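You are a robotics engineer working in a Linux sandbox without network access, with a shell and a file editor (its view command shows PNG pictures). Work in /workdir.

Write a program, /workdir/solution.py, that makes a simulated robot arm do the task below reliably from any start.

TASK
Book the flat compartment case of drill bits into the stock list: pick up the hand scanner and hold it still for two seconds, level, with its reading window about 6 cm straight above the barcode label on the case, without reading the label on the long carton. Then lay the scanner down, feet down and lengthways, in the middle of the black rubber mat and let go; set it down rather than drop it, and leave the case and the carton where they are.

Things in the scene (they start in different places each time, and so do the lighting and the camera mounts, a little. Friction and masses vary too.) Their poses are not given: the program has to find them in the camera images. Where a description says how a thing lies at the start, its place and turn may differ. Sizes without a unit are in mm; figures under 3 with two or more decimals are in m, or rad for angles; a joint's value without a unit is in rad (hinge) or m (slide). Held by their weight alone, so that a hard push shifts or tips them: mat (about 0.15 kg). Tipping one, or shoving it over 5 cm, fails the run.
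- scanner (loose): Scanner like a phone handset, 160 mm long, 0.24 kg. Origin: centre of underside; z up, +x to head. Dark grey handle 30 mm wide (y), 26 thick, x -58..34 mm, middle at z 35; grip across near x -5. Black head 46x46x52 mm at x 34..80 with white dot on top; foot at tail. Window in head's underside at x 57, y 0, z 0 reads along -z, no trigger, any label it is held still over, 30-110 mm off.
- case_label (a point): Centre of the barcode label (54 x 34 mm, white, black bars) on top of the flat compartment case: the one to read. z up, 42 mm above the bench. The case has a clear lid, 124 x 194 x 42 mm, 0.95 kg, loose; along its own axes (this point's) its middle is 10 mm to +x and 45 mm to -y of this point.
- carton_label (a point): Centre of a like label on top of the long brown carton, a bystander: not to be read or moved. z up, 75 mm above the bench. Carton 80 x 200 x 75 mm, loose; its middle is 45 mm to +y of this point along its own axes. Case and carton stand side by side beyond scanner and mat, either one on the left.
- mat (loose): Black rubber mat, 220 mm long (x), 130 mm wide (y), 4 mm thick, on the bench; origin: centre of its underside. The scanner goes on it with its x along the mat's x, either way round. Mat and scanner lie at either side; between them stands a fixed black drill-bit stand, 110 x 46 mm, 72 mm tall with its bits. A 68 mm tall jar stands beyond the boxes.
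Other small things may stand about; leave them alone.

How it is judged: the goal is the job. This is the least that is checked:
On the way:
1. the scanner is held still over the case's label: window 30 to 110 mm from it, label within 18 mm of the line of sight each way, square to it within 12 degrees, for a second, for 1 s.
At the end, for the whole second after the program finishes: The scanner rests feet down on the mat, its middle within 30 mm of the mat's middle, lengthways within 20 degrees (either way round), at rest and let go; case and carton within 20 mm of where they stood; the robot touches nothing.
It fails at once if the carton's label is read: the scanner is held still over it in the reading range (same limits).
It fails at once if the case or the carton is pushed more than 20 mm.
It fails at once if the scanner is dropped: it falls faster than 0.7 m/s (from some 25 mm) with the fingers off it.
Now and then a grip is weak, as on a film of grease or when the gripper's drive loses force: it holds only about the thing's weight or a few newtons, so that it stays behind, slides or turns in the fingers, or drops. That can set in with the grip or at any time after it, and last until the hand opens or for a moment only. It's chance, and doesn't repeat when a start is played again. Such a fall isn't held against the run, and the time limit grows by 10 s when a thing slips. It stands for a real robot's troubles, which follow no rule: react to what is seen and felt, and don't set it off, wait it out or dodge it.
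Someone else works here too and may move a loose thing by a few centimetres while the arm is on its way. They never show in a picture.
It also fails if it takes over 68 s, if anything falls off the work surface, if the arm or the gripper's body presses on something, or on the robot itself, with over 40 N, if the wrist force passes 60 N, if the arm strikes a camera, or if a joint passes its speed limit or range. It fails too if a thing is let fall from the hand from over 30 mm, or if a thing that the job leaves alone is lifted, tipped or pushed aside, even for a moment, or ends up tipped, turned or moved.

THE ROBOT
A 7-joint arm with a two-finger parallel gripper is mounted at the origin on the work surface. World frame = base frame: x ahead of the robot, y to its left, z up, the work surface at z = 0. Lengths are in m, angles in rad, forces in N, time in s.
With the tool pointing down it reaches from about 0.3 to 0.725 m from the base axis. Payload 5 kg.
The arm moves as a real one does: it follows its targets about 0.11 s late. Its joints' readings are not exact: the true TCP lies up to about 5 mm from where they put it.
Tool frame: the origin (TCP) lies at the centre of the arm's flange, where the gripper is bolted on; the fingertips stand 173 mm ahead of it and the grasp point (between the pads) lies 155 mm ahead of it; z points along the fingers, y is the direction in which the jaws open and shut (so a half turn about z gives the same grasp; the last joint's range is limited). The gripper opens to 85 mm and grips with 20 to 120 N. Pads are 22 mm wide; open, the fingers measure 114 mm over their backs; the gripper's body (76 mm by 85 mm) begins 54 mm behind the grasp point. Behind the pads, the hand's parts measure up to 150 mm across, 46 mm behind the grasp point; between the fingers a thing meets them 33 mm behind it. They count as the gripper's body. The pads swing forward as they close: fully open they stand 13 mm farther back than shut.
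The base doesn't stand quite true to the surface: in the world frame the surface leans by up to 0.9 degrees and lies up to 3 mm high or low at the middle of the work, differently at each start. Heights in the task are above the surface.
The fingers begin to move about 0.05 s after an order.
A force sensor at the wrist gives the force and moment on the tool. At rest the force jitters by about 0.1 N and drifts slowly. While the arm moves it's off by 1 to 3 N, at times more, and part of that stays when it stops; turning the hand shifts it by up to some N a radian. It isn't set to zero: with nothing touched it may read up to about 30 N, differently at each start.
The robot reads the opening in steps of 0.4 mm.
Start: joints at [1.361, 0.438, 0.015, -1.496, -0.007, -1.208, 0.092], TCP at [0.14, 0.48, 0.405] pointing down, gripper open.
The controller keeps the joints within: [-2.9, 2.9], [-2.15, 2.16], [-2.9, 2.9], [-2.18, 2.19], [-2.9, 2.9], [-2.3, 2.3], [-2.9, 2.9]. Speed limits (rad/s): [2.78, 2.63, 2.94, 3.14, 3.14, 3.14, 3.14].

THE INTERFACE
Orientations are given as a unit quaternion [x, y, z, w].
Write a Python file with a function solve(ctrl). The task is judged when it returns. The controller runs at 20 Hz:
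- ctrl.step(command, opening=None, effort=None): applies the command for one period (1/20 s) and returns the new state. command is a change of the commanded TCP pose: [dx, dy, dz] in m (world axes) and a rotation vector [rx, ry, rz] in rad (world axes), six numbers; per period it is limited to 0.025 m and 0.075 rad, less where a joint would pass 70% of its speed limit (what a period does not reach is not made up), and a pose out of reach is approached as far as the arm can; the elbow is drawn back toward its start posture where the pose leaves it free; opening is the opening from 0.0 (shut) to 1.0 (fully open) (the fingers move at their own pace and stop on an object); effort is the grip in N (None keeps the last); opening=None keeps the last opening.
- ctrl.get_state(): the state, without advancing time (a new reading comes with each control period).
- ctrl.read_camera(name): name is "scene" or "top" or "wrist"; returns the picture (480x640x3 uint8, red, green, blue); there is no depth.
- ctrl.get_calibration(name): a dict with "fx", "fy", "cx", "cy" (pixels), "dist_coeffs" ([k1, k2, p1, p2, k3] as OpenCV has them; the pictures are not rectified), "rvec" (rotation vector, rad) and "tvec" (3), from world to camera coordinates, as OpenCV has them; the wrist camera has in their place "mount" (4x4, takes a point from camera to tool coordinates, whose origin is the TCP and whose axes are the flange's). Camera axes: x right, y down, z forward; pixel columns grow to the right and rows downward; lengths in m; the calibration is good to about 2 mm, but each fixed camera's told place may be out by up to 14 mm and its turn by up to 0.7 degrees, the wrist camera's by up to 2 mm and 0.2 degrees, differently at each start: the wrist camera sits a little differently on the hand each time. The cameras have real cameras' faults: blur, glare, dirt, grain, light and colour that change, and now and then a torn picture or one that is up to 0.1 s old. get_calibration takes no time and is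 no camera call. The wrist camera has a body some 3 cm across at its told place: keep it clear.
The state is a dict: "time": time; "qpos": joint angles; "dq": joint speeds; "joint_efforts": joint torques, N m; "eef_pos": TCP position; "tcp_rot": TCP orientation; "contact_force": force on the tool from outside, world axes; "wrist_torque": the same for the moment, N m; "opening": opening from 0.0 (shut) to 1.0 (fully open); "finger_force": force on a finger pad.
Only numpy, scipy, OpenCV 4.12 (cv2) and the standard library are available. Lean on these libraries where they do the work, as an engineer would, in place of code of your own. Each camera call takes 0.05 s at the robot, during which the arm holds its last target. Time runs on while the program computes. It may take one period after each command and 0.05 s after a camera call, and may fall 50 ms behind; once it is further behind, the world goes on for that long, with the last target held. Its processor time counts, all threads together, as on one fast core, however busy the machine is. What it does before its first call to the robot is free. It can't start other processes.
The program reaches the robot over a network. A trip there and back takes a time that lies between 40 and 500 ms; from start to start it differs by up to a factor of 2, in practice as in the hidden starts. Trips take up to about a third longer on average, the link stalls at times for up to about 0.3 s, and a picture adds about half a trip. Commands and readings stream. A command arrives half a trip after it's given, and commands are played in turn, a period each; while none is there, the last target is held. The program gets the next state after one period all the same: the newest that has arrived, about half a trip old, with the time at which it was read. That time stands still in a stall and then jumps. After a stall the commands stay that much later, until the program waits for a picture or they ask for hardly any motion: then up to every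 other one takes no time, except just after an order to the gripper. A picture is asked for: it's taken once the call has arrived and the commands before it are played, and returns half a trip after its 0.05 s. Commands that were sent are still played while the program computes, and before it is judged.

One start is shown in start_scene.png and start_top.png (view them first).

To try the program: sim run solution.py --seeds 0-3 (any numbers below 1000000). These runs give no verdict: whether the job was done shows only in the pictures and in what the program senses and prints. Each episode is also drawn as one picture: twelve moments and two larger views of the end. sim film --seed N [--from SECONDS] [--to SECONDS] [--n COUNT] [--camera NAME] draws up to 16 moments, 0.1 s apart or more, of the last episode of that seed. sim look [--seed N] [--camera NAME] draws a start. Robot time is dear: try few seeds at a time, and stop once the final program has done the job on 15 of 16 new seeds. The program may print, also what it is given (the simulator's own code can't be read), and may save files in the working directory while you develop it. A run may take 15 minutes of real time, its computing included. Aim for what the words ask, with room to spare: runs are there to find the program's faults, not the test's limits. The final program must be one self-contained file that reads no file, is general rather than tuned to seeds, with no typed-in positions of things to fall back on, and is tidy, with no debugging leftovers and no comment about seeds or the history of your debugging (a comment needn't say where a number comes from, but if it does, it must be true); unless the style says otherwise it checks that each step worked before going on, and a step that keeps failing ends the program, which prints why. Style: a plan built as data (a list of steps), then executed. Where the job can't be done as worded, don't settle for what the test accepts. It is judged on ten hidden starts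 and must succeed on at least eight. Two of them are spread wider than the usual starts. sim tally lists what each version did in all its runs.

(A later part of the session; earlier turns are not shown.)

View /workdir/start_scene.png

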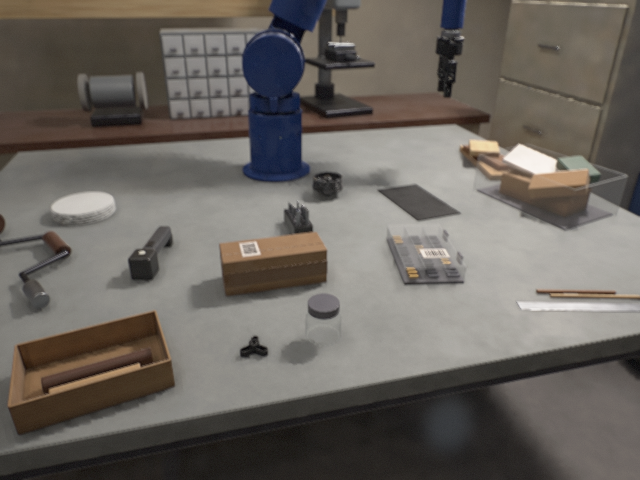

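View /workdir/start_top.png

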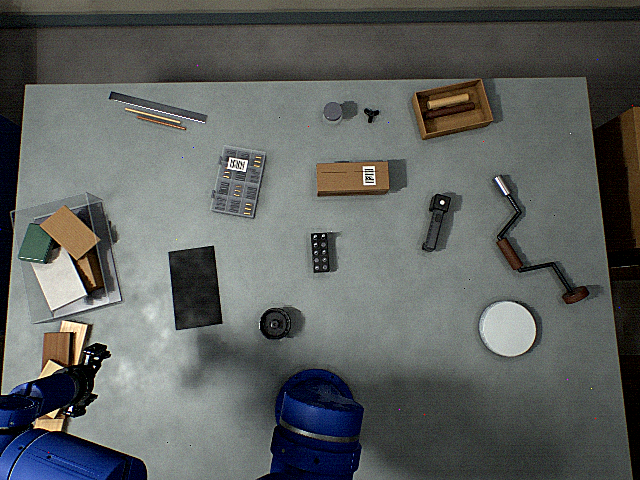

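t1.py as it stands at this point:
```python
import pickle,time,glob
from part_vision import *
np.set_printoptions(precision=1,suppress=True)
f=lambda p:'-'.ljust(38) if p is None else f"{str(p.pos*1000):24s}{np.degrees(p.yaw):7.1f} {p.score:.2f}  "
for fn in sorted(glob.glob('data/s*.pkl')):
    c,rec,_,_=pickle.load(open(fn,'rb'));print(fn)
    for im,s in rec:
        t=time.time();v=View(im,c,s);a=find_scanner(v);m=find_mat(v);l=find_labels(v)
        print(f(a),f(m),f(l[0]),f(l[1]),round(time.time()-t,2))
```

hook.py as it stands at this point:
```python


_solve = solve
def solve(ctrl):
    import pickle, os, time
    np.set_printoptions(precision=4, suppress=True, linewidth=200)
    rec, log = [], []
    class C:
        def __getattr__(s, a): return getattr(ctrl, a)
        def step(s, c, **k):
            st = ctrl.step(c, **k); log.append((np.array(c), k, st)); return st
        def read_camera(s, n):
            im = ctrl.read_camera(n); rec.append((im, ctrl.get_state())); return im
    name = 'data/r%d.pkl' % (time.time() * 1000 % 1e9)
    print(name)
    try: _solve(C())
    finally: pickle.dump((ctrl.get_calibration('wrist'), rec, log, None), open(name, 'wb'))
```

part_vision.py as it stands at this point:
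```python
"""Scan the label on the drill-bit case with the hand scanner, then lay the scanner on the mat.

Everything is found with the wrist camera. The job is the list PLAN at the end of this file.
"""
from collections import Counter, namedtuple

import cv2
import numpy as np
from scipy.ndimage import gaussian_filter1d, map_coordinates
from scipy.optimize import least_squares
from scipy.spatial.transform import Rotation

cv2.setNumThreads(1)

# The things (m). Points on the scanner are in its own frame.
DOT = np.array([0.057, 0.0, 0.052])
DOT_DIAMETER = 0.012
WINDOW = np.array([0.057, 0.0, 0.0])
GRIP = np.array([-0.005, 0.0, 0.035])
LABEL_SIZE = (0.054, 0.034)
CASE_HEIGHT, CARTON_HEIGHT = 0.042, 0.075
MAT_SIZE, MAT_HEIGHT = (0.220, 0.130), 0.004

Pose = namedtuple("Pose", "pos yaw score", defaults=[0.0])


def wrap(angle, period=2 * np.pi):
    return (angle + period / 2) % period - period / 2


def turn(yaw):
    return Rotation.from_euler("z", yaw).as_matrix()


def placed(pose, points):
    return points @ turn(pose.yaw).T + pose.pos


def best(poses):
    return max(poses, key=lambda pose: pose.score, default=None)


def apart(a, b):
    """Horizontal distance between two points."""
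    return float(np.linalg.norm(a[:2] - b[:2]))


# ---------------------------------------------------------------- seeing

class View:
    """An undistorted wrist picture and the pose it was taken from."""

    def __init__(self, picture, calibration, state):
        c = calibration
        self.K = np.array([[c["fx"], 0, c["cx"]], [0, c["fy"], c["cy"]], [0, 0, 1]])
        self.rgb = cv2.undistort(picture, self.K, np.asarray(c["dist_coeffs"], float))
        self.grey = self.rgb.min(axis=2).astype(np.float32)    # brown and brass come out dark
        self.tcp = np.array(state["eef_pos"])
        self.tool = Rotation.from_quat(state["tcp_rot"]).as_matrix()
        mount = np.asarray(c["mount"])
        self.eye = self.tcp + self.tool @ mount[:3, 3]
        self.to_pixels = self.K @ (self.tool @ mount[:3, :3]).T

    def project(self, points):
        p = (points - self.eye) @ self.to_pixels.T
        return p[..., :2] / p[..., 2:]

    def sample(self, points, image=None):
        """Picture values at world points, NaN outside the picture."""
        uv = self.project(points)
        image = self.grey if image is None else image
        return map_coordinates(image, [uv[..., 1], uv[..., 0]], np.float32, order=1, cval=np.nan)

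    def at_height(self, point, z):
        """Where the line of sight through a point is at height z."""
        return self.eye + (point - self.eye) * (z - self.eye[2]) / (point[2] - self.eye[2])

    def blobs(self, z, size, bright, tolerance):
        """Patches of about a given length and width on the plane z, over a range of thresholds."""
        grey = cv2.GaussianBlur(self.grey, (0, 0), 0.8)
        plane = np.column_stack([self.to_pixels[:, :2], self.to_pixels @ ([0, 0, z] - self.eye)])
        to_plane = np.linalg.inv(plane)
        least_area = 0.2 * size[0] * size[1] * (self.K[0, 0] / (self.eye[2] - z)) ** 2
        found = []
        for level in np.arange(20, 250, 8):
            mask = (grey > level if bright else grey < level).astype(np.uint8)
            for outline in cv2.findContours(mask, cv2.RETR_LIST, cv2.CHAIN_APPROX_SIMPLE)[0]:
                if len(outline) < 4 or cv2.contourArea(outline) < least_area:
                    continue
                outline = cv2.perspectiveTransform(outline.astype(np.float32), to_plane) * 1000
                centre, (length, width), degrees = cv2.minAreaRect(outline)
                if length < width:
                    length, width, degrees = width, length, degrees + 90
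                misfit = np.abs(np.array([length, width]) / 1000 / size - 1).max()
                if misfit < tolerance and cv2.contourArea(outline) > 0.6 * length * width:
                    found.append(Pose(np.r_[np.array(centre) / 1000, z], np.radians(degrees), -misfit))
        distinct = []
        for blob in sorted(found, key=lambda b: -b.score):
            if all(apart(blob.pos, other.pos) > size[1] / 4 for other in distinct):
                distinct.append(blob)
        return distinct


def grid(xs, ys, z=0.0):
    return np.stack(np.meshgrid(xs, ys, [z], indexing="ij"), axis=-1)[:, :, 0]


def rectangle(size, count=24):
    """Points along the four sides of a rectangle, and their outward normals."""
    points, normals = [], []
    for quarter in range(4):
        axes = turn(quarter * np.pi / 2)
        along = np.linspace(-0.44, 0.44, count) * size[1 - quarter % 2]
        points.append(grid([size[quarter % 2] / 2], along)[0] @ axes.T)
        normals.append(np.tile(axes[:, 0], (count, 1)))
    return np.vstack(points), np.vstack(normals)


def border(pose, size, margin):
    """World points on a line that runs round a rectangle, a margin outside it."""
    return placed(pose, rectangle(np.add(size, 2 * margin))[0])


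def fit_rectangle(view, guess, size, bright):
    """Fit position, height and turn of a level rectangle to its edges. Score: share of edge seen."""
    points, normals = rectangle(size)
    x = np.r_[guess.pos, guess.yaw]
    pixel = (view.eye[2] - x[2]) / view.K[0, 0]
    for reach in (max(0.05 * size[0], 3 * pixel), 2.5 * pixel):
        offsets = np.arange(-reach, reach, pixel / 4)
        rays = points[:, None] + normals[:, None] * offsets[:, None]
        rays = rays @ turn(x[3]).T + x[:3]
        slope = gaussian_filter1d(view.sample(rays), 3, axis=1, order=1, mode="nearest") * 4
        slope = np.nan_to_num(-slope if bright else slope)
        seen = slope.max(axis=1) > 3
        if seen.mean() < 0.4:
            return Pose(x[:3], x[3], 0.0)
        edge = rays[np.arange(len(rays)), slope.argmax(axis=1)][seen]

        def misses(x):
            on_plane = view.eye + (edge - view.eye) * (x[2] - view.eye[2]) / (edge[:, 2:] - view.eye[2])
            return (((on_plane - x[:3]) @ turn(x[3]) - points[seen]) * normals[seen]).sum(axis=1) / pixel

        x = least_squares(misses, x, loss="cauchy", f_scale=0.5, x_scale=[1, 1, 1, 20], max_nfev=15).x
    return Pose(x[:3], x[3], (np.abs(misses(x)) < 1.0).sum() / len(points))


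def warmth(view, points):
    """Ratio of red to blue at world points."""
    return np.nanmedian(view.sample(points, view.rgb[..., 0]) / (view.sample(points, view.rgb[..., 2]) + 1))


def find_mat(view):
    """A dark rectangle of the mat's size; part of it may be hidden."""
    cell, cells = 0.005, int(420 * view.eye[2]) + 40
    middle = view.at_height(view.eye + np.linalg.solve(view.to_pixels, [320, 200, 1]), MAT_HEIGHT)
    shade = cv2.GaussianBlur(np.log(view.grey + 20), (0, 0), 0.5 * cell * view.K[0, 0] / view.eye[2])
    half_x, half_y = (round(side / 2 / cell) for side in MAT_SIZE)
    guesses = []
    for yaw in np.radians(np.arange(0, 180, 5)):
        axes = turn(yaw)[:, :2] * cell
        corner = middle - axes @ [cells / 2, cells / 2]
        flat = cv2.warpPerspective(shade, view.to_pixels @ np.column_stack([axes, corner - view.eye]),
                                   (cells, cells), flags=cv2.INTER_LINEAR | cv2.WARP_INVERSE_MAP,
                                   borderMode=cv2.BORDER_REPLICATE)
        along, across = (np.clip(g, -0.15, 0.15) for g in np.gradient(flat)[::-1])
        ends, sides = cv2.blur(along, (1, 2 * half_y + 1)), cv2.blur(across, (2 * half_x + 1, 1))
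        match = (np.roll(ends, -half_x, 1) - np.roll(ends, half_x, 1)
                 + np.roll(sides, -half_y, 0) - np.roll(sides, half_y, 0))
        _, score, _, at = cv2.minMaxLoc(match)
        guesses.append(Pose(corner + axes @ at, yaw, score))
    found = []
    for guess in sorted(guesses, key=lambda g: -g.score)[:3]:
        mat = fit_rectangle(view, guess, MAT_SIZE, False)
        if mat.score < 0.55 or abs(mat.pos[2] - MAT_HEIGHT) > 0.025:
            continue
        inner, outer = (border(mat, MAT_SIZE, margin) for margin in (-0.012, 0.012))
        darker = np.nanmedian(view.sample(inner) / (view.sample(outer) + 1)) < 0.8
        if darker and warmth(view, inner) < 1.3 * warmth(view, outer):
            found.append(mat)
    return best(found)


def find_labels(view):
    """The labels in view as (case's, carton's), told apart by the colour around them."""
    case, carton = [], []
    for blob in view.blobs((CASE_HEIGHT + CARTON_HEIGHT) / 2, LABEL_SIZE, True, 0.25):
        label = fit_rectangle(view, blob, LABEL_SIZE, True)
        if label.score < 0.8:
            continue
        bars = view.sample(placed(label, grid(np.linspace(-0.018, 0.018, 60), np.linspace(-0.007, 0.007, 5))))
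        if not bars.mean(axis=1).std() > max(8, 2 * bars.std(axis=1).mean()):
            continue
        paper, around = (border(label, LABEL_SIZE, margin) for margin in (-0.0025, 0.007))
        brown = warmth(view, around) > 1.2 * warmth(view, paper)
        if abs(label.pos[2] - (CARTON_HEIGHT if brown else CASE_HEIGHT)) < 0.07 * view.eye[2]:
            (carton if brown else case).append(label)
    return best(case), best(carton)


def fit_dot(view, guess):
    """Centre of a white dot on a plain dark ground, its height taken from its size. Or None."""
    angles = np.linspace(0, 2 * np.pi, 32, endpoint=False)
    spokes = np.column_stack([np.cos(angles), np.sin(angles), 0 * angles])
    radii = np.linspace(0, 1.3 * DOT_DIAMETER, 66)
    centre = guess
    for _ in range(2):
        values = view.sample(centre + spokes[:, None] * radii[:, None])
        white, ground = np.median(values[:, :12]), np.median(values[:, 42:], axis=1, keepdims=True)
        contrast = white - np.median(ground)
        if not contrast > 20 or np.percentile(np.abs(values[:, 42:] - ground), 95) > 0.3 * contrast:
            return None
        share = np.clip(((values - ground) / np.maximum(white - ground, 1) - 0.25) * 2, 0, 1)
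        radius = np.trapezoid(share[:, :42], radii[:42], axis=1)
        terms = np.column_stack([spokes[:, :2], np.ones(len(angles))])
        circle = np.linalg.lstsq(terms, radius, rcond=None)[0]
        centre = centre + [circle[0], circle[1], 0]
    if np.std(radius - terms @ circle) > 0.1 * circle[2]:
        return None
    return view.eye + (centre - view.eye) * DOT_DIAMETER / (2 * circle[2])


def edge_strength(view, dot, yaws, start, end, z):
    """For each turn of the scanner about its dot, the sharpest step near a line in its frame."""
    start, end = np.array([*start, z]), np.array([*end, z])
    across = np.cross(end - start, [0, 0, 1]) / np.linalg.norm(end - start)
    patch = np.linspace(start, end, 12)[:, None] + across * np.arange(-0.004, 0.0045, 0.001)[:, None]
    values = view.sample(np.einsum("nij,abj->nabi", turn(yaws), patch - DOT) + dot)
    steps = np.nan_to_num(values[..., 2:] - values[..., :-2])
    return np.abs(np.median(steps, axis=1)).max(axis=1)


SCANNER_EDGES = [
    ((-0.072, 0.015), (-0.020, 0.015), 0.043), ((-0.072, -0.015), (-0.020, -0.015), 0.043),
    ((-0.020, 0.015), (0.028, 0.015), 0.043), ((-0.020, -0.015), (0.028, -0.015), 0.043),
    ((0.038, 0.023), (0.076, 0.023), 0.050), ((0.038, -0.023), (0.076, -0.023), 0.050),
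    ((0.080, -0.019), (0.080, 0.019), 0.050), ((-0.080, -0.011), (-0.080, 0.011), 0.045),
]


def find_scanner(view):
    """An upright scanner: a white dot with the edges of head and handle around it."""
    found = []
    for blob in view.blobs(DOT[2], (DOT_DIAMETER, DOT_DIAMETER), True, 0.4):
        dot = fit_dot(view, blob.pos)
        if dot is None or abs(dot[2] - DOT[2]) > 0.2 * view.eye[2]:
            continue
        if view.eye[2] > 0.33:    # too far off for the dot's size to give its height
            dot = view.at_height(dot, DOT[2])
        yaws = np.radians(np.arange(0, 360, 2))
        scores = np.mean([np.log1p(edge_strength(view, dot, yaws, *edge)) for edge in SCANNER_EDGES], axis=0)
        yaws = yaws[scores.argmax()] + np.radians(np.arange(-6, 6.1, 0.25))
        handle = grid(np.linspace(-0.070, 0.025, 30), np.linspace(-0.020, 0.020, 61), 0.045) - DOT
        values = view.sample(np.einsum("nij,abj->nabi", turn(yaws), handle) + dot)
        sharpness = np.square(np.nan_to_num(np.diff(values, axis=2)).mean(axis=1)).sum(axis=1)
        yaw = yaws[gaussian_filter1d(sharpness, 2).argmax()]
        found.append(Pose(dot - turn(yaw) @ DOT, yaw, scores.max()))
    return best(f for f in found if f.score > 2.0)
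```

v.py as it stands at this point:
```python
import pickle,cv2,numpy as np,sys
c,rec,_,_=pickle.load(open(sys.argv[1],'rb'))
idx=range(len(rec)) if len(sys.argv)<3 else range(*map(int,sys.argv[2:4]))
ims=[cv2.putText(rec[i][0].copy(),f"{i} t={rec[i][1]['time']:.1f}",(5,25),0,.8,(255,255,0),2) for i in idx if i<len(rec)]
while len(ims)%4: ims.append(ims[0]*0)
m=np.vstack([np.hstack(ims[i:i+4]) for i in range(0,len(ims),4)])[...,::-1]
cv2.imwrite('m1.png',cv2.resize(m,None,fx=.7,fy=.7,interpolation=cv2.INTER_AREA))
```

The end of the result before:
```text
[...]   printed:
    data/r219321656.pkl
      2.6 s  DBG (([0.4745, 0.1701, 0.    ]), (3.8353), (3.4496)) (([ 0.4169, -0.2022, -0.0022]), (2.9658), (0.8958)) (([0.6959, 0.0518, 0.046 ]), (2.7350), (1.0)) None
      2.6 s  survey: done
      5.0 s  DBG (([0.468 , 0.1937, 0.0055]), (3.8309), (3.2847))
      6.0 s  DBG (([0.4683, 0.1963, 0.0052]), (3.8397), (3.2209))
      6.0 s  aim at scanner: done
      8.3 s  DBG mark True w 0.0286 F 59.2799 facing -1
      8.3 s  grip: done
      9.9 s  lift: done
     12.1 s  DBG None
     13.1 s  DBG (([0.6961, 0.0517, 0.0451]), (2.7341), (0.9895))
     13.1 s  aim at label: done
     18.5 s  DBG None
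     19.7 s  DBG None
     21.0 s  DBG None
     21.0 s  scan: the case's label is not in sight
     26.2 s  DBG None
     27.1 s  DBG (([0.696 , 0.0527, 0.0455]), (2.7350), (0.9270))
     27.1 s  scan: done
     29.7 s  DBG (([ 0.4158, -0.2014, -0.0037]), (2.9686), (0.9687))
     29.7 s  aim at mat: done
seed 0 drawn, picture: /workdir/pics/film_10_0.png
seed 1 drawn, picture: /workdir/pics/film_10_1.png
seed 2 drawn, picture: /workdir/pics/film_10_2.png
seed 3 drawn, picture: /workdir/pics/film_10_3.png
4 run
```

```bash
cd /workdir; ls data; python3 v.py data/r219321547.pkl 0 12; cp m1.png m2.png; python3 v.py data/r219321515.pkl 3 20; sim film --seed 0 --from 2 --n 8 --camera wrist
```

View /workdir/m2.png

View /workdir/m1.png

View /workdir/pics/film_10_3.png

```text
r219110674.pkl
r219321515.pkl
r219321547.pkl
s0.pkl
s1.pkl
s2.pkl
s3.pkl
picture: /workdir/pics/part_0_0.png
```

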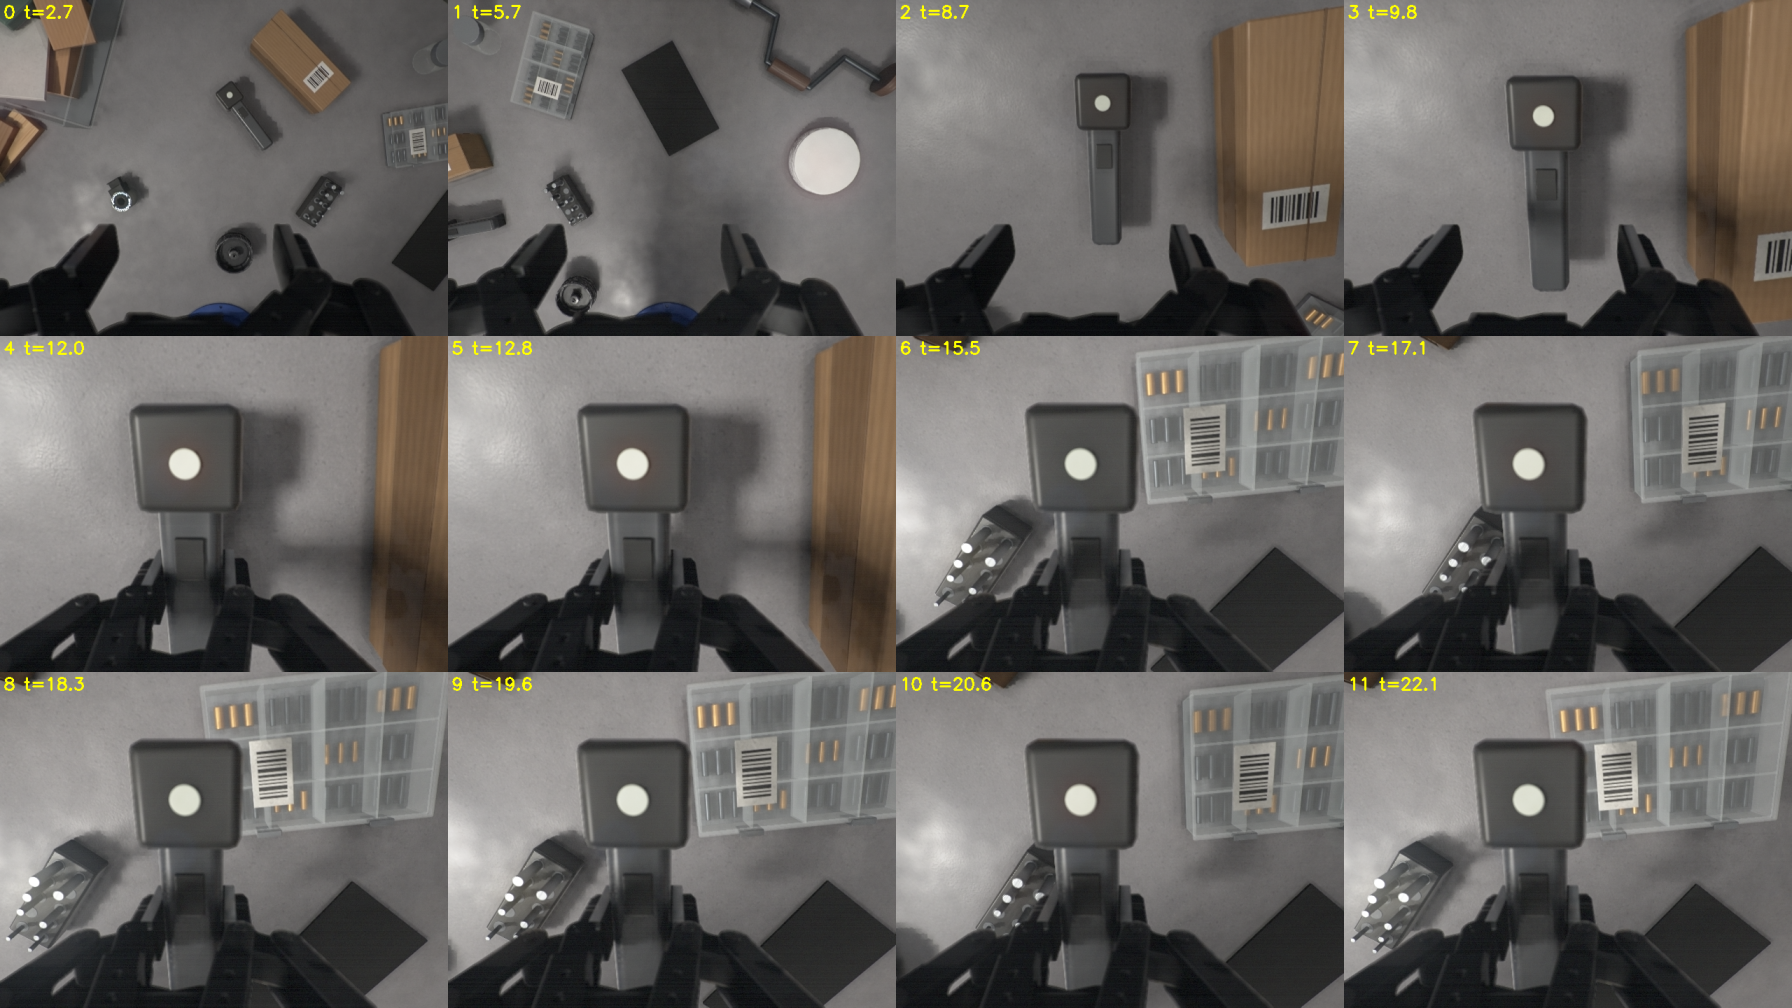

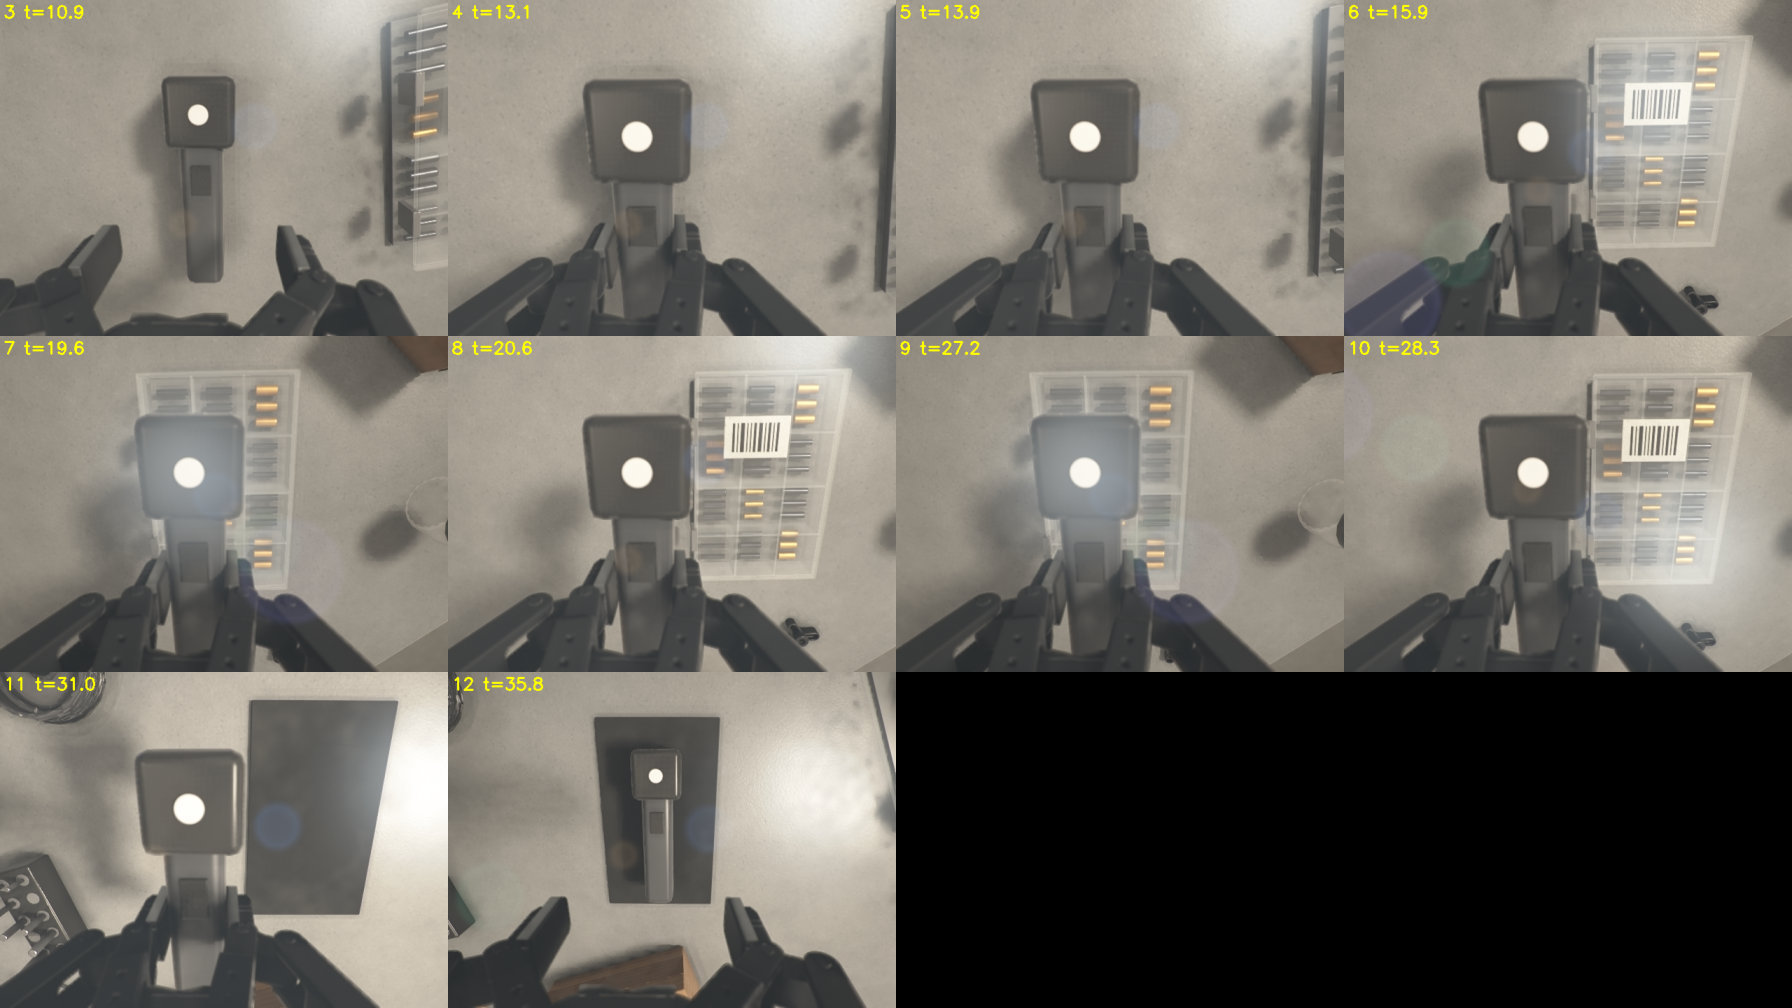

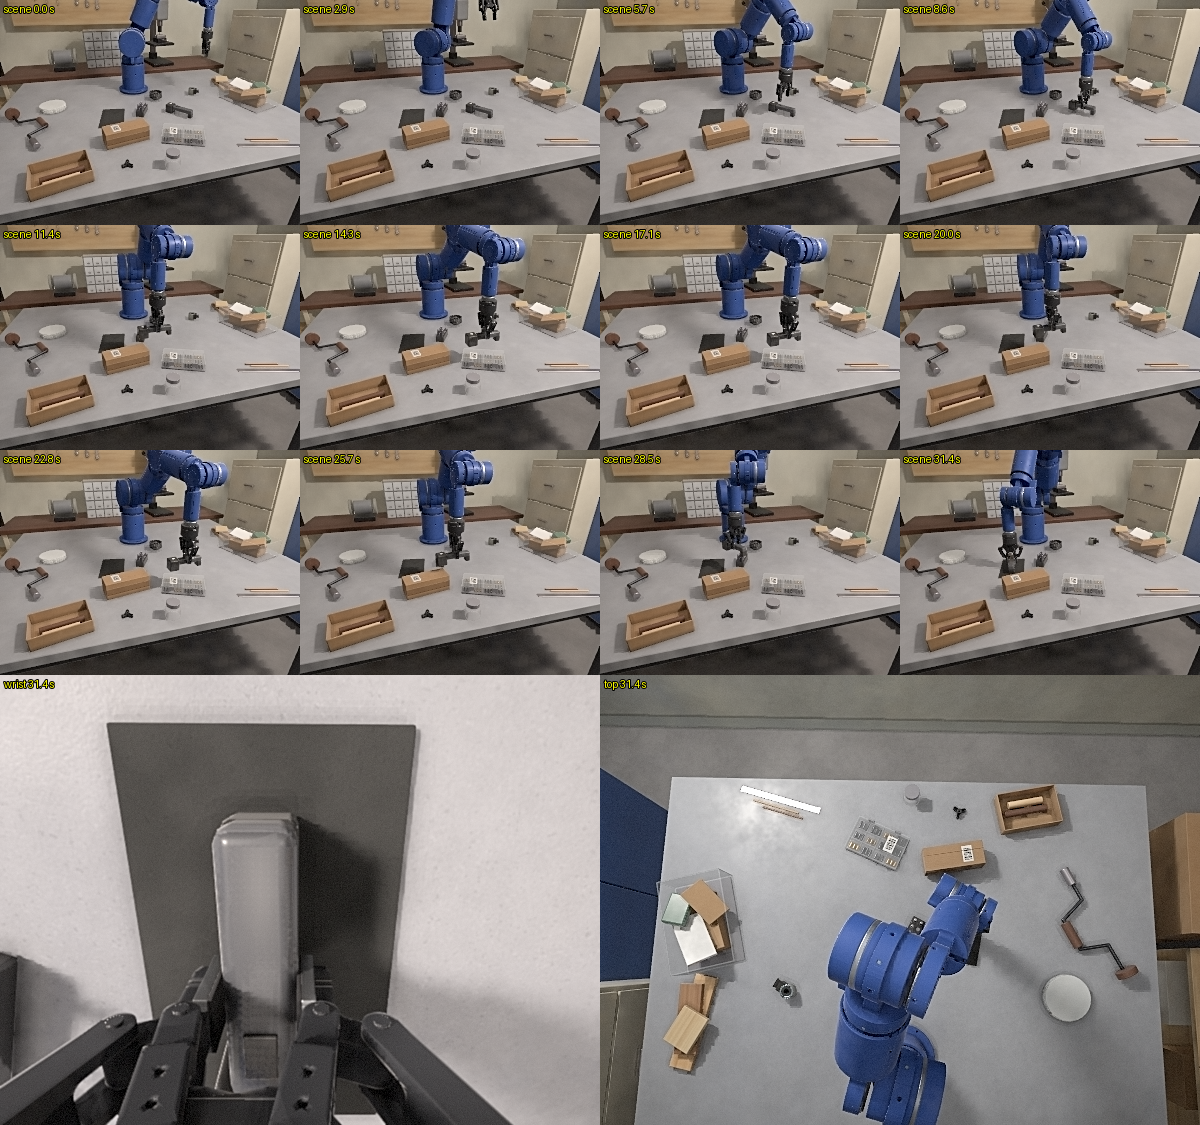

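```bash
cd /workdir; cat > hook.py <<'E'


_solve = solve
def solve(ctrl):
    import pickle, time
    np.set_printoptions(precision=4, suppress=True, linewidth=200)
    name = 'data/r%d.pkl' % (time.time() * 1000 % 1e9)
    print(name); f = open(name, 'wb', buffering=0)
    f.write(pickle.dumps(('cal', ctrl.get_calibration('wrist'))))
    class C:
        def __getattr__(s, a): return getattr(ctrl, a)
        def step(s, c, **k):
            st = ctrl.step(c, **k); f.write(pickle.dumps(('log', (np.array(c), k, st)))); return st
        def read_camera(s, n):
            im = ctrl.read_camera(n); f.write(pickle.dumps(('rec', (im, ctrl.get_state())))); return im
    _solve(C())
E
cat > ld.py <<'E'
import pickle
def load(fn):
    f=open(fn,'rb'); a=pickle.load(f)
    if len(a)==4: return a[:3]
    d={'rec':[],'log':[]}
    try:
        while 1: k,v=pickle.load(f); d[k].append(v)
    except Exception: pass
    return a[1],d['rec'],d['log']
E
sed -i "s/c,rec,_,_=pickle.load(open(sys.argv\[1\],'rb'))/from ld import load\nc,rec,_=load(sys.argv[1])/" v.py
cat > p3.py <<'E'

def solve(ctrl):
    arm=Arm(ctrl)
    for az in (0.55,-0.55):
        arm.go(turn(az)@[.42,0,.64],az,.2); arm.look()
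    for h in (.3,.25): arm.go(np.array([.37,-.025,h+.02]),0.03); arm.look()
E
cat part_vision.py part_arm.py p3.py hook.py > dev.py; sim run dev.py --seeds 0
python3 - <<'E'
s=open('part_vision.py').read()
s=s.replace('''    def blobs(self, z, size, bright, tolerance):
        """Patches of about a given length and width on the plane z, over a range of thresholds."""
        grey = cv2.GaussianBlur(self.grey, (0, 0), 0.8)
''','''    def blobs(self, z, size, bright, tolerance, gaps=0.0):
        """Patches of about a given length and width on the plane z, over a range of thresholds.

        Bright lines narrower than `gaps` are wiped out first.
        """
        pixel = (self.eye[2] - z) / self.K[0, 0]
        grey = cv2.GaussianBlur(self.grey, (0, 0), 0.8)
        if gaps:
            brush = cv2.getStructuringElement(cv2.MORPH_ELLIPSE, (int(gaps / pixel) | 1,) * 2)
            grey = cv2.morphologyEx(grey, cv2.MORPH_OPEN, brush)
''')
s=s.replace("0.2 * size[0] * size[1] * (self.K[0, 0] / (self.eye[2] - z)) ** 2","0.2 * size[0] * size[1] / pixel ** 2")
s=s.replace('''    for blob in view.blobs((CASE_HEIGHT + CARTON_HEIGHT) / 2, LABEL_SIZE, True, 0.25):
''','''    blobs = [blob for z in (CASE_HEIGHT, CARTON_HEIGHT) for blob in view.blobs(z, BARS_SIZE, False, 0.2, gaps=0.0035)]
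    for blob in blobs + view.blobs(CASE_HEIGHT, LABEL_SIZE, True, 0.15):
''')
s=s.replace("LABEL_SIZE = (0.054, 0.034)","LABEL_SIZE, BARS_SIZE = (0.054, 0.034), (0.041, 0.023)")
s=s.replace("if label.score < 0.8:","if label.score < 0.6:")
s=s.replace("        found.append(Pose(dot - turn(yaw) @ DOT, yaw, scores.max()))","""        pose = Pose(dot - turn(yaw) @ DOT, yaw, scores.max())
        back = view.sample(placed(pose, grid(np.arange(-0.072, 0.004, 0.002), np.linspace(-0.008, 0.008, 5), 0.048)))
        head = view.sample(placed(pose, grid(np.arange(0.039, 0.076, 0.002), [-0.017,-0.012,0.012,0.017], 0.052)))
        ring = np.nanmedian(head); c = view.sample(dot[None])[0]-ring
        rough = [np.nanpercentile(np.abs(np.diff(a, axis=0)), 95) / c for a in (back, head)]
        print('    cand', pose.pos.round(3), round(yaw,2), round(float(pose.score),2), np.round(rough,3), np.array([edge_strength(view, dot, np.array([yaw]), *e)[0] for e in SCANNER_EDGES]).round(), round(c))
        found.append(pose)""")
open('part_vision.py','w').write(s)
E
cat > t1.py <<'E'
import pickle,time,glob,sys
from part_vision import *
from ld import load
np.set_printoptions(precision=3,suppress=True)
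f=lambda p:'-'.ljust(32) if p is None else f"{p.pos[0]*1e3:6.1f} {p.pos[1]*1e3:6.1f} {p.pos[2]*1e3:5.1f} {np.degrees(p.yaw):6.1f} {p.score:.2f}|"
for fn in sys.argv[2:]:
    c,rec,_=load(fn);print(fn)
    for i,(im,s) in enumerate(rec):
        t=time.time();v=View(im,c,s);o=[]
        if 's' in sys.argv[1]: o+=[find_scanner(v)]
        if 'm' in sys.argv[1]: o+=[find_mat(v)]
        if 'l' in sys.argv[1]: o+=find_labels(v)
        print(f"{i:2d} {s['eef_pos'][2]:.2f}",*map(f,o),round(time.time()-t,2))
E
python3 t1.py l data/*.pkl;python3 t1.py s data/*.pkl | grep -E "cand|data"
```

```text
seed 0: ran (9.57 s)
  peaks (forces smoothed over 0.04 s; joint_speed as a share of its limit): {'wrist_N': 1.31, 'joint_speed': 0.31}
  printed:
    data/r219456408.pkl
seed 0 drawn, picture: /workdir/pics/film_11_0.png
1 run
data/r219110674.pkl
 0 0.64  650.1 -106.3  37.8   41.2 0.99|  636.2  158.5  72.0  167.3 1.00| 0.23
 1 0.64  648.5 -103.3  39.0   40.5 1.00| -                                0.35
 2 0.31 -                                -                                0.08
 3 0.27 -                                -                                0.08
 4 0.27 -                                -                                0.08
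 5 0.19 -                                -                                0.09
 6 0.19 -                                -                                0.1
 7 0.30 -                                -                                0.08
 8 0.31 -                                -                                0.08
 9 0.27 -                                -                                0.08
10 0.27 -                                -                                0.08
11 0.19 -                                -                                0.1
12 0.19 -                                -                                0.09
13 0.30 -                                -                                0.1
data/r219321515.pkl
 0 0.64  597.0  -77.6  37.6   46.0 1.00|  641.7  142.4  77.1    6.5 1.00| 0.23
 1 0.64  593.8  -74.6  39.7   46.1 1.00| -                                0.15
 2 0.30 -                                -                                0.09
 3 0.25 -                                -                                0.08
 4 0.19 -                                -                                0.08
 5 0.21 -                                -                                0.08
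 6 0.30  598.5  -73.4  41.1   46.1 1.00| -                                0.14
 7 0.29 -                                -                                0.1
 8 0.30  597.4  -72.6  40.1   46.1 1.00| -                                0.14
 9 0.29 -                                -                                0.1
10 0.30  598.3  -72.6  40.3   46.0 1.00| -                                0.16
11 0.30 -                                -                                0.09
12 0.34 -                                -                                0.09
data/r219321547.pkl
 0 0.64  648.2 -105.3  39.5   41.2 1.00|  635.8  157.7  69.4  167.2 1.00| 0.22
 1 0.64  648.8 -102.9  37.6   40.6 1.00| -                                0.28
 2 0.30 -                                -                                0.08
 3 0.24 -                                -                                0.08
 4 0.19 -                                -                                0.09
 5 0.21 -                                -                                0.11
 6 0.30  649.2 -104.1  37.5   41.0 0.95| -                                0.15
 7 0.30  648.8 -104.8  38.1   41.1 0.94| -                                0.15
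 8 0.30  668.1  -55.2  38.4  131.0 0.68| -                                0.13
 9 0.30  649.0 -104.7  37.6   40.9 0.95| -                                0.15
10 0.30  648.7 -104.2  38.8   40.7 0.98| -                                0.15
11 0.30  668.2  -56.1  38.8  130.7 0.71| -                                0.14
12 0.30  649.3 -105.8  37.9   40.8 0.96| -                                0.16
13 0.30  648.8 -104.4  38.7   40.7 0.97| -                                0.16
14 0.30  649.2 -104.6  38.7   40.9 0.99| -                                0.14
data/r219456408.pkl
 0 0.64  649.7  203.7  60.7    3.7 1.00| -                                0.47
 1 0.64 -                                 590.6 -205.4  87.0  178.6 1.00| 0.25
 2 0.32 -                                -                                0.1
 3 0.27 -                                -                                0.1
data/s0.pkl
 0 0.62  579.7 -124.3  41.6  157.7 0.85|  704.5  188.7  72.6    0.9 1.00| 0.2
 1 0.62  579.8 -124.9  42.6  157.8 1.00|  704.0  187.4  75.5    0.9 1.00| 0.43
 2 0.62  577.7 -126.9  43.0  157.1 1.00| -                                0.3
 3 0.42  578.5 -126.4  41.4  156.9 1.00| -                                0.22
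 4 0.42  579.8 -127.1  41.6  157.3 1.00| -                                0.31
 5 0.42  578.9 -130.3  38.3  157.8 1.00|  705.4  184.3  74.2    0.5 1.00| 0.17
 6 0.42 -                                -                                0.09
data/s1.pkl
 0 0.62 -                                 650.7   97.9  78.9  166.8 1.00| 0.17
 1 0.62  579.2 -261.7  48.2  150.1 1.00|  651.8   91.9  73.1  166.7 1.00| 0.39
 2 0.62  577.1 -263.4  37.4  150.1 1.00| -                                0.25
 3 0.42  578.1 -262.5  37.3  150.1 1.00| -                                0.2
 4 0.42  578.8 -263.3  38.7  150.0 1.00| -                                0.33
 5 0.42 -                                 653.6   91.2  68.7  166.5 1.00| 0.21
 6 0.42 -                                -                                0.17
data/s2.pkl
 0 0.62 -                                 615.9  147.5  73.4  178.8 1.00| 0.13
 1 0.62  611.6 -190.4  47.0  111.2 1.00|  615.3  144.7  73.6  178.3 1.00| 0.27
 2 0.62  608.7 -193.9  40.0  111.0 1.00| -                                0.25
 3 0.42  609.7 -192.8  40.2  111.0 1.00| -                                0.2
 4 0.42  610.3 -193.4  40.3  110.8 1.00| -                                0.19
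 5 0.42 -                                 616.5  143.1  73.2  178.2 1.00| 0.14
 6 0.42 -                                -                                0.11
data/s3.pkl
 0 0.62  608.0  211.1  46.4   13.5 1.00| -                                0.42
 1 0.62  609.4  208.2  41.9   12.9 1.00|  579.3 -222.0  76.6  154.5 1.00| 0.45
 2 0.62 -                                 578.3 -223.9  71.3  154.0 1.00| 0.13
 3 0.42 -                                 578.8 -223.0  73.1  154.0 1.00| 0.11
 4 0.42 -                                 579.1 -223.5  74.3  154.3 1.00| 0.13
 5 0.42  611.0  206.8  40.8   12.8 1.00| -                                0.28
 6 0.42  609.9  208.6  40.9   13.1 1.00| -                                0.17
data/r219110674.pkl
    cand [0.497 0.237 0.   ] 1.21 3.09 [0.025 0.027] [16. 13. 15. 11. 29. 12. 31. 27.] 109
    cand [0.463 0.017 0.   ] 3.15 1.72 [0.227 0.311] [ 1.  1.  4. 21.  5. 21.  7.  1.] 53
    cand [0.394 0.004 0.   ] 5.83 1.74 [0.253 0.247] [3. 1. 3. 1. 8. 4. 2. 2.] 65
    cand [0.183 0.058 0.   ] 4.29 1.49 [0.785 0.142] [5. 5. 2. 6. 2. 2. 2. 5.] 32
    cand [0.497 0.234 0.005] 1.21 3.37 [0.035 0.158] [20. 15. 18. 19. 41. 58. 33. 16.] 119
    cand [0.497 0.234 0.004] 1.21 3.38 [0.06  0.253] [21. 17. 21. 20. 44. 65. 21. 18.] 121
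    cand [0.497 0.234 0.004] 1.21 3.4 [0.046 0.256] [18. 19. 19. 21. 48. 65. 22. 18.] 122
    cand [0.498 0.237 0.004] 1.21 3.21 [0.038 0.076] [35. 12. 36. 11. 49. 21. 56.  4.] 114
    cand [0.499 0.237 0.003] 1.21 3.25 [0.021 0.066] [43. 16. 41. 15. 50. 19. 54.  6.] 124
    cand [0.499 0.237 0.003] 1.21 3.28 [0.025 0.068] [43. 14. 39. 16. 52. 18. 58.  9.] 124
    cand [0.498 0.237 0.001] 1.2 3.04 [0.155 0.117] [19.  8. 58. 23. 53. 28. 73.  0.] 143
    cand [0.498 0.238 0.002] 1.2 2.55 [0.123 0.121] [23.  0. 30.  8. 55. 28. 72.  0.] 145
data/r219321515.pkl
    cand [0.474 0.015 0.   ] 3.21 1.53 [0.411 0.435] [ 1.  1.  1. 20.  6. 19.  7.  1.] 49
    cand [ 0.471 -0.234  0.   ] 2.3 1.86 [0.014 0.058] [ 0.  4.  4.  6. 10.  4.  7.  0.] 138
    cand [ 0.463 -0.238  0.   ] 2.17 3.1 [0.012 0.019] [11. 22. 10. 23. 30. 33. 34. 21.] 137
    cand [ 0.484 -0.244  0.004] 2.17 3.02 [0.022 0.044] [18. 26. 17. 27. 28. 50. 46.  1.] 146
    cand [ 0.484 -0.244  0.002] 2.17 3.11 [0.043 0.044] [20. 29. 20. 26. 25. 53. 52.  1.] 146
    cand [ 0.486 -0.245  0.001] 2.17 2.43 [0.055 0.047] [13.  0. 17.  8. 24. 54. 52.  0.] 149
    cand [ 0.486 -0.245  0.017] 2.17 2.48 [0.058 0.047] [14.  0. 19.  9. 28. 55. 56.  0.] 149
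    cand [0.411 0.296 0.015] 2.92 3.21 [0.026 0.038] [28. 53. 31. 59. 23. 21. 16.  6.] 153
data/r219321547.pkl
    cand [0.496 0.236 0.   ] 1.21 3.16 [0.026 0.026] [17. 14. 19. 13. 36. 12. 32. 26.] 110
    cand [0.463 0.015 0.   ] 3.14 1.83 [0.238 0.272] [ 1.  1.  6. 21.  6. 20.  8.  1.] 52
    cand [0.395 0.007 0.   ] 5.78 1.61 [0.298 0.276] [37.  1.  2.  3.  5.  4.  2.  1.] 67
    cand [0.177 0.061 0.   ] 4.45 1.63 [0.408 0.155] [15. 10.  2.  2.  2.  3.  2.  6.] 32
    cand [0.497 0.238 0.003] 1.21 3.14 [0.028 0.079] [40. 10. 36. 11. 50. 20. 53.  5.] 116
    cand [0.498 0.237 0.002] 1.21 3.41 [0.042 0.082] [37. 25. 40. 20. 50. 19. 63.  8.] 130
    cand [0.499 0.239 0.003] 1.2 2.61 [0.115 0.13 ] [37.  1. 20.  9. 55. 25. 76.  0.] 142
    cand [0.498 0.239 0.018] 1.2 2.68 [0.122 0.124] [38.  1. 22.  9. 56. 31. 78.  0.] 143
    cand [ 0.46   0.008 -0.052] 2.69 2.03 [0.13 0.13] [ 2.  6.  3. 42. 26.  1.  1. 21.] 78
    cand [ 0.349  0.005 -0.054] -0.03 2.1 [0.27  0.134] [ 1. 13.  6. 19.  6. 28.  3.  3.] 150
    cand [ 0.458  0.008 -0.054] 2.7 1.94 [0.135 0.116] [ 3.  4.  4. 38. 25.  1.  2. 19.] 79
data/r219456408.pkl
    cand [ 0.38  -0.355  0.   ] 3.74 3.7 [0.038 0.102] [27. 27. 27. 28. 46. 67. 63. 55.] 138
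    cand [0.398 0.023 0.   ] 4.94 1.66 [0.342 0.241] [1. 7. 0. 3. 4. 2. 8. 1.] 88
    cand [ 0.37  -0.026 -0.047] 0.02 2.38 [0.59  0.225] [ 2. 48.  9. 50. 10.  3. 15.  1.] 139
    cand [ 0.371 -0.025 -0.029] 0.03 2.62 [0.41  0.346] [ 4. 31. 13. 50. 14. 10. 23.  2.] 143
    cand [ 0.369  0.004 -0.038] 0.03 1.97 [0.984 0.35 ] [ 2.  3.  5. 11.  2.  9.  4.  1.] 67
data/s0.pkl
    cand [ 0.423 -0.004  0.   ] 3.27 2.0 [0.288 0.396] [ 1.  1.  7. 22.  9. 28. 16.  1.] 73
    cand [ 0.365 -0.358  0.   ] 0.21 3.05 [0.024 0.015] [14. 26. 15. 21. 15. 39. 17. 24.] 114
    cand [ 0.363 -0.356  0.   ] 0.21 3.37 [0.021 0.036] [16. 22. 11. 21. 34. 41. 44. 39.] 125
    cand [0.413 0.005 0.   ] 4.59 1.97 [0.114 0.293] [32.  4. 20.  0.  5.  7.  8.  2.] 82
    cand [ 0.363 -0.356 -0.   ] 0.2 3.55 [0.021 0.038] [33. 26. 24. 27. 46. 49. 28. 44.] 131
    cand [ 0.364 -0.357  0.   ] 0.21 3.35 [0.013 0.091] [34. 52. 15. 19. 27. 35. 16. 42.] 132
data/s1.pkl
    cand [ 0.361 -0.302  0.   ] 6.09 3.43 [0.037 0.064] [16. 51. 17. 46. 15. 53. 39. 35.] 144
    cand [ 0.359 -0.3    0.   ] 6.09 3.44 [0.036 0.047] [16. 39. 10. 33. 44. 47. 21. 40.] 118
    cand [ 0.36  -0.299  0.   ] 6.09 3.56 [0.159 0.096] [48. 61. 10. 55. 47. 61. 13. 20.] 99
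    cand [ 0.361 -0.299 -0.   ] 6.08 2.58 [0.305 0.283] [ 1.  2. 12. 46. 30. 84. 23.  3.] 107
data/s2.pkl
    cand [0.41  0.354 0.   ] 1.71 3.12 [0.019 0.102] [33.  3. 30.  5. 56. 27. 42.  7.] 116
    cand [0.466 0.029 0.   ] 2.91 1.5 [0.2  0.18] [ 0.  1.  2. 24.  4. 25.  1.  1.] 66
    cand [0.41  0.352 0.   ] 1.7 3.17 [0.095 0.238] [49.  3. 35.  6. 49. 27. 31.  5.] 78
    cand [0.423 0.04  0.   ] 4.99 1.74 [0.107 0.148] [23.  2.  4.  1.  3.  5.  1.  1.] 53
    cand [0.411 0.351 0.   ] 1.7 3.33 [0.039 0.311] [37. 11. 41.  9. 59. 17. 59. 22.] 77
data/s3.pkl
    cand [ 0.378 -0.182  0.   ] 1.82 2.79 [0.074 0.114] [16. 12. 22. 16.  1. 19. 28. 40.] 136
    cand [ 0.406 -0.011  0.   ] 0.21 1.77 [0.358 0.22 ] [ 2.  1.  8. 14. 15.  6.  4.  0.] 100
    cand [ 0.377 -0.182  0.   ] 1.81 3.01 [0.015 0.018] [24. 16. 24. 11. 41. 19. 42.  9.] 135
    cand [0.435 0.02  0.   ] 4.89 1.88 [0.106 0.299] [ 1.  1.  1.  1.  1. 10. 34.  2.] 64
    cand [ 0.404 -0.074  0.   ] 0.62 1.44 [0.387 0.286] [1. 8. 2. 4. 4. 1. 3. 9.] 64
    cand [ 0.378 -0.18   0.   ] 1.82 2.85 [0.018 0.037] [34. 12. 32. 12. 53. 19.  2. 10.] 135
    cand [ 0.383 -0.18  -0.   ] 1.92 1.83 [0.085 0.041] [ 1.  1.  1.  2.  0. 10. 20. 39.] 145
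```

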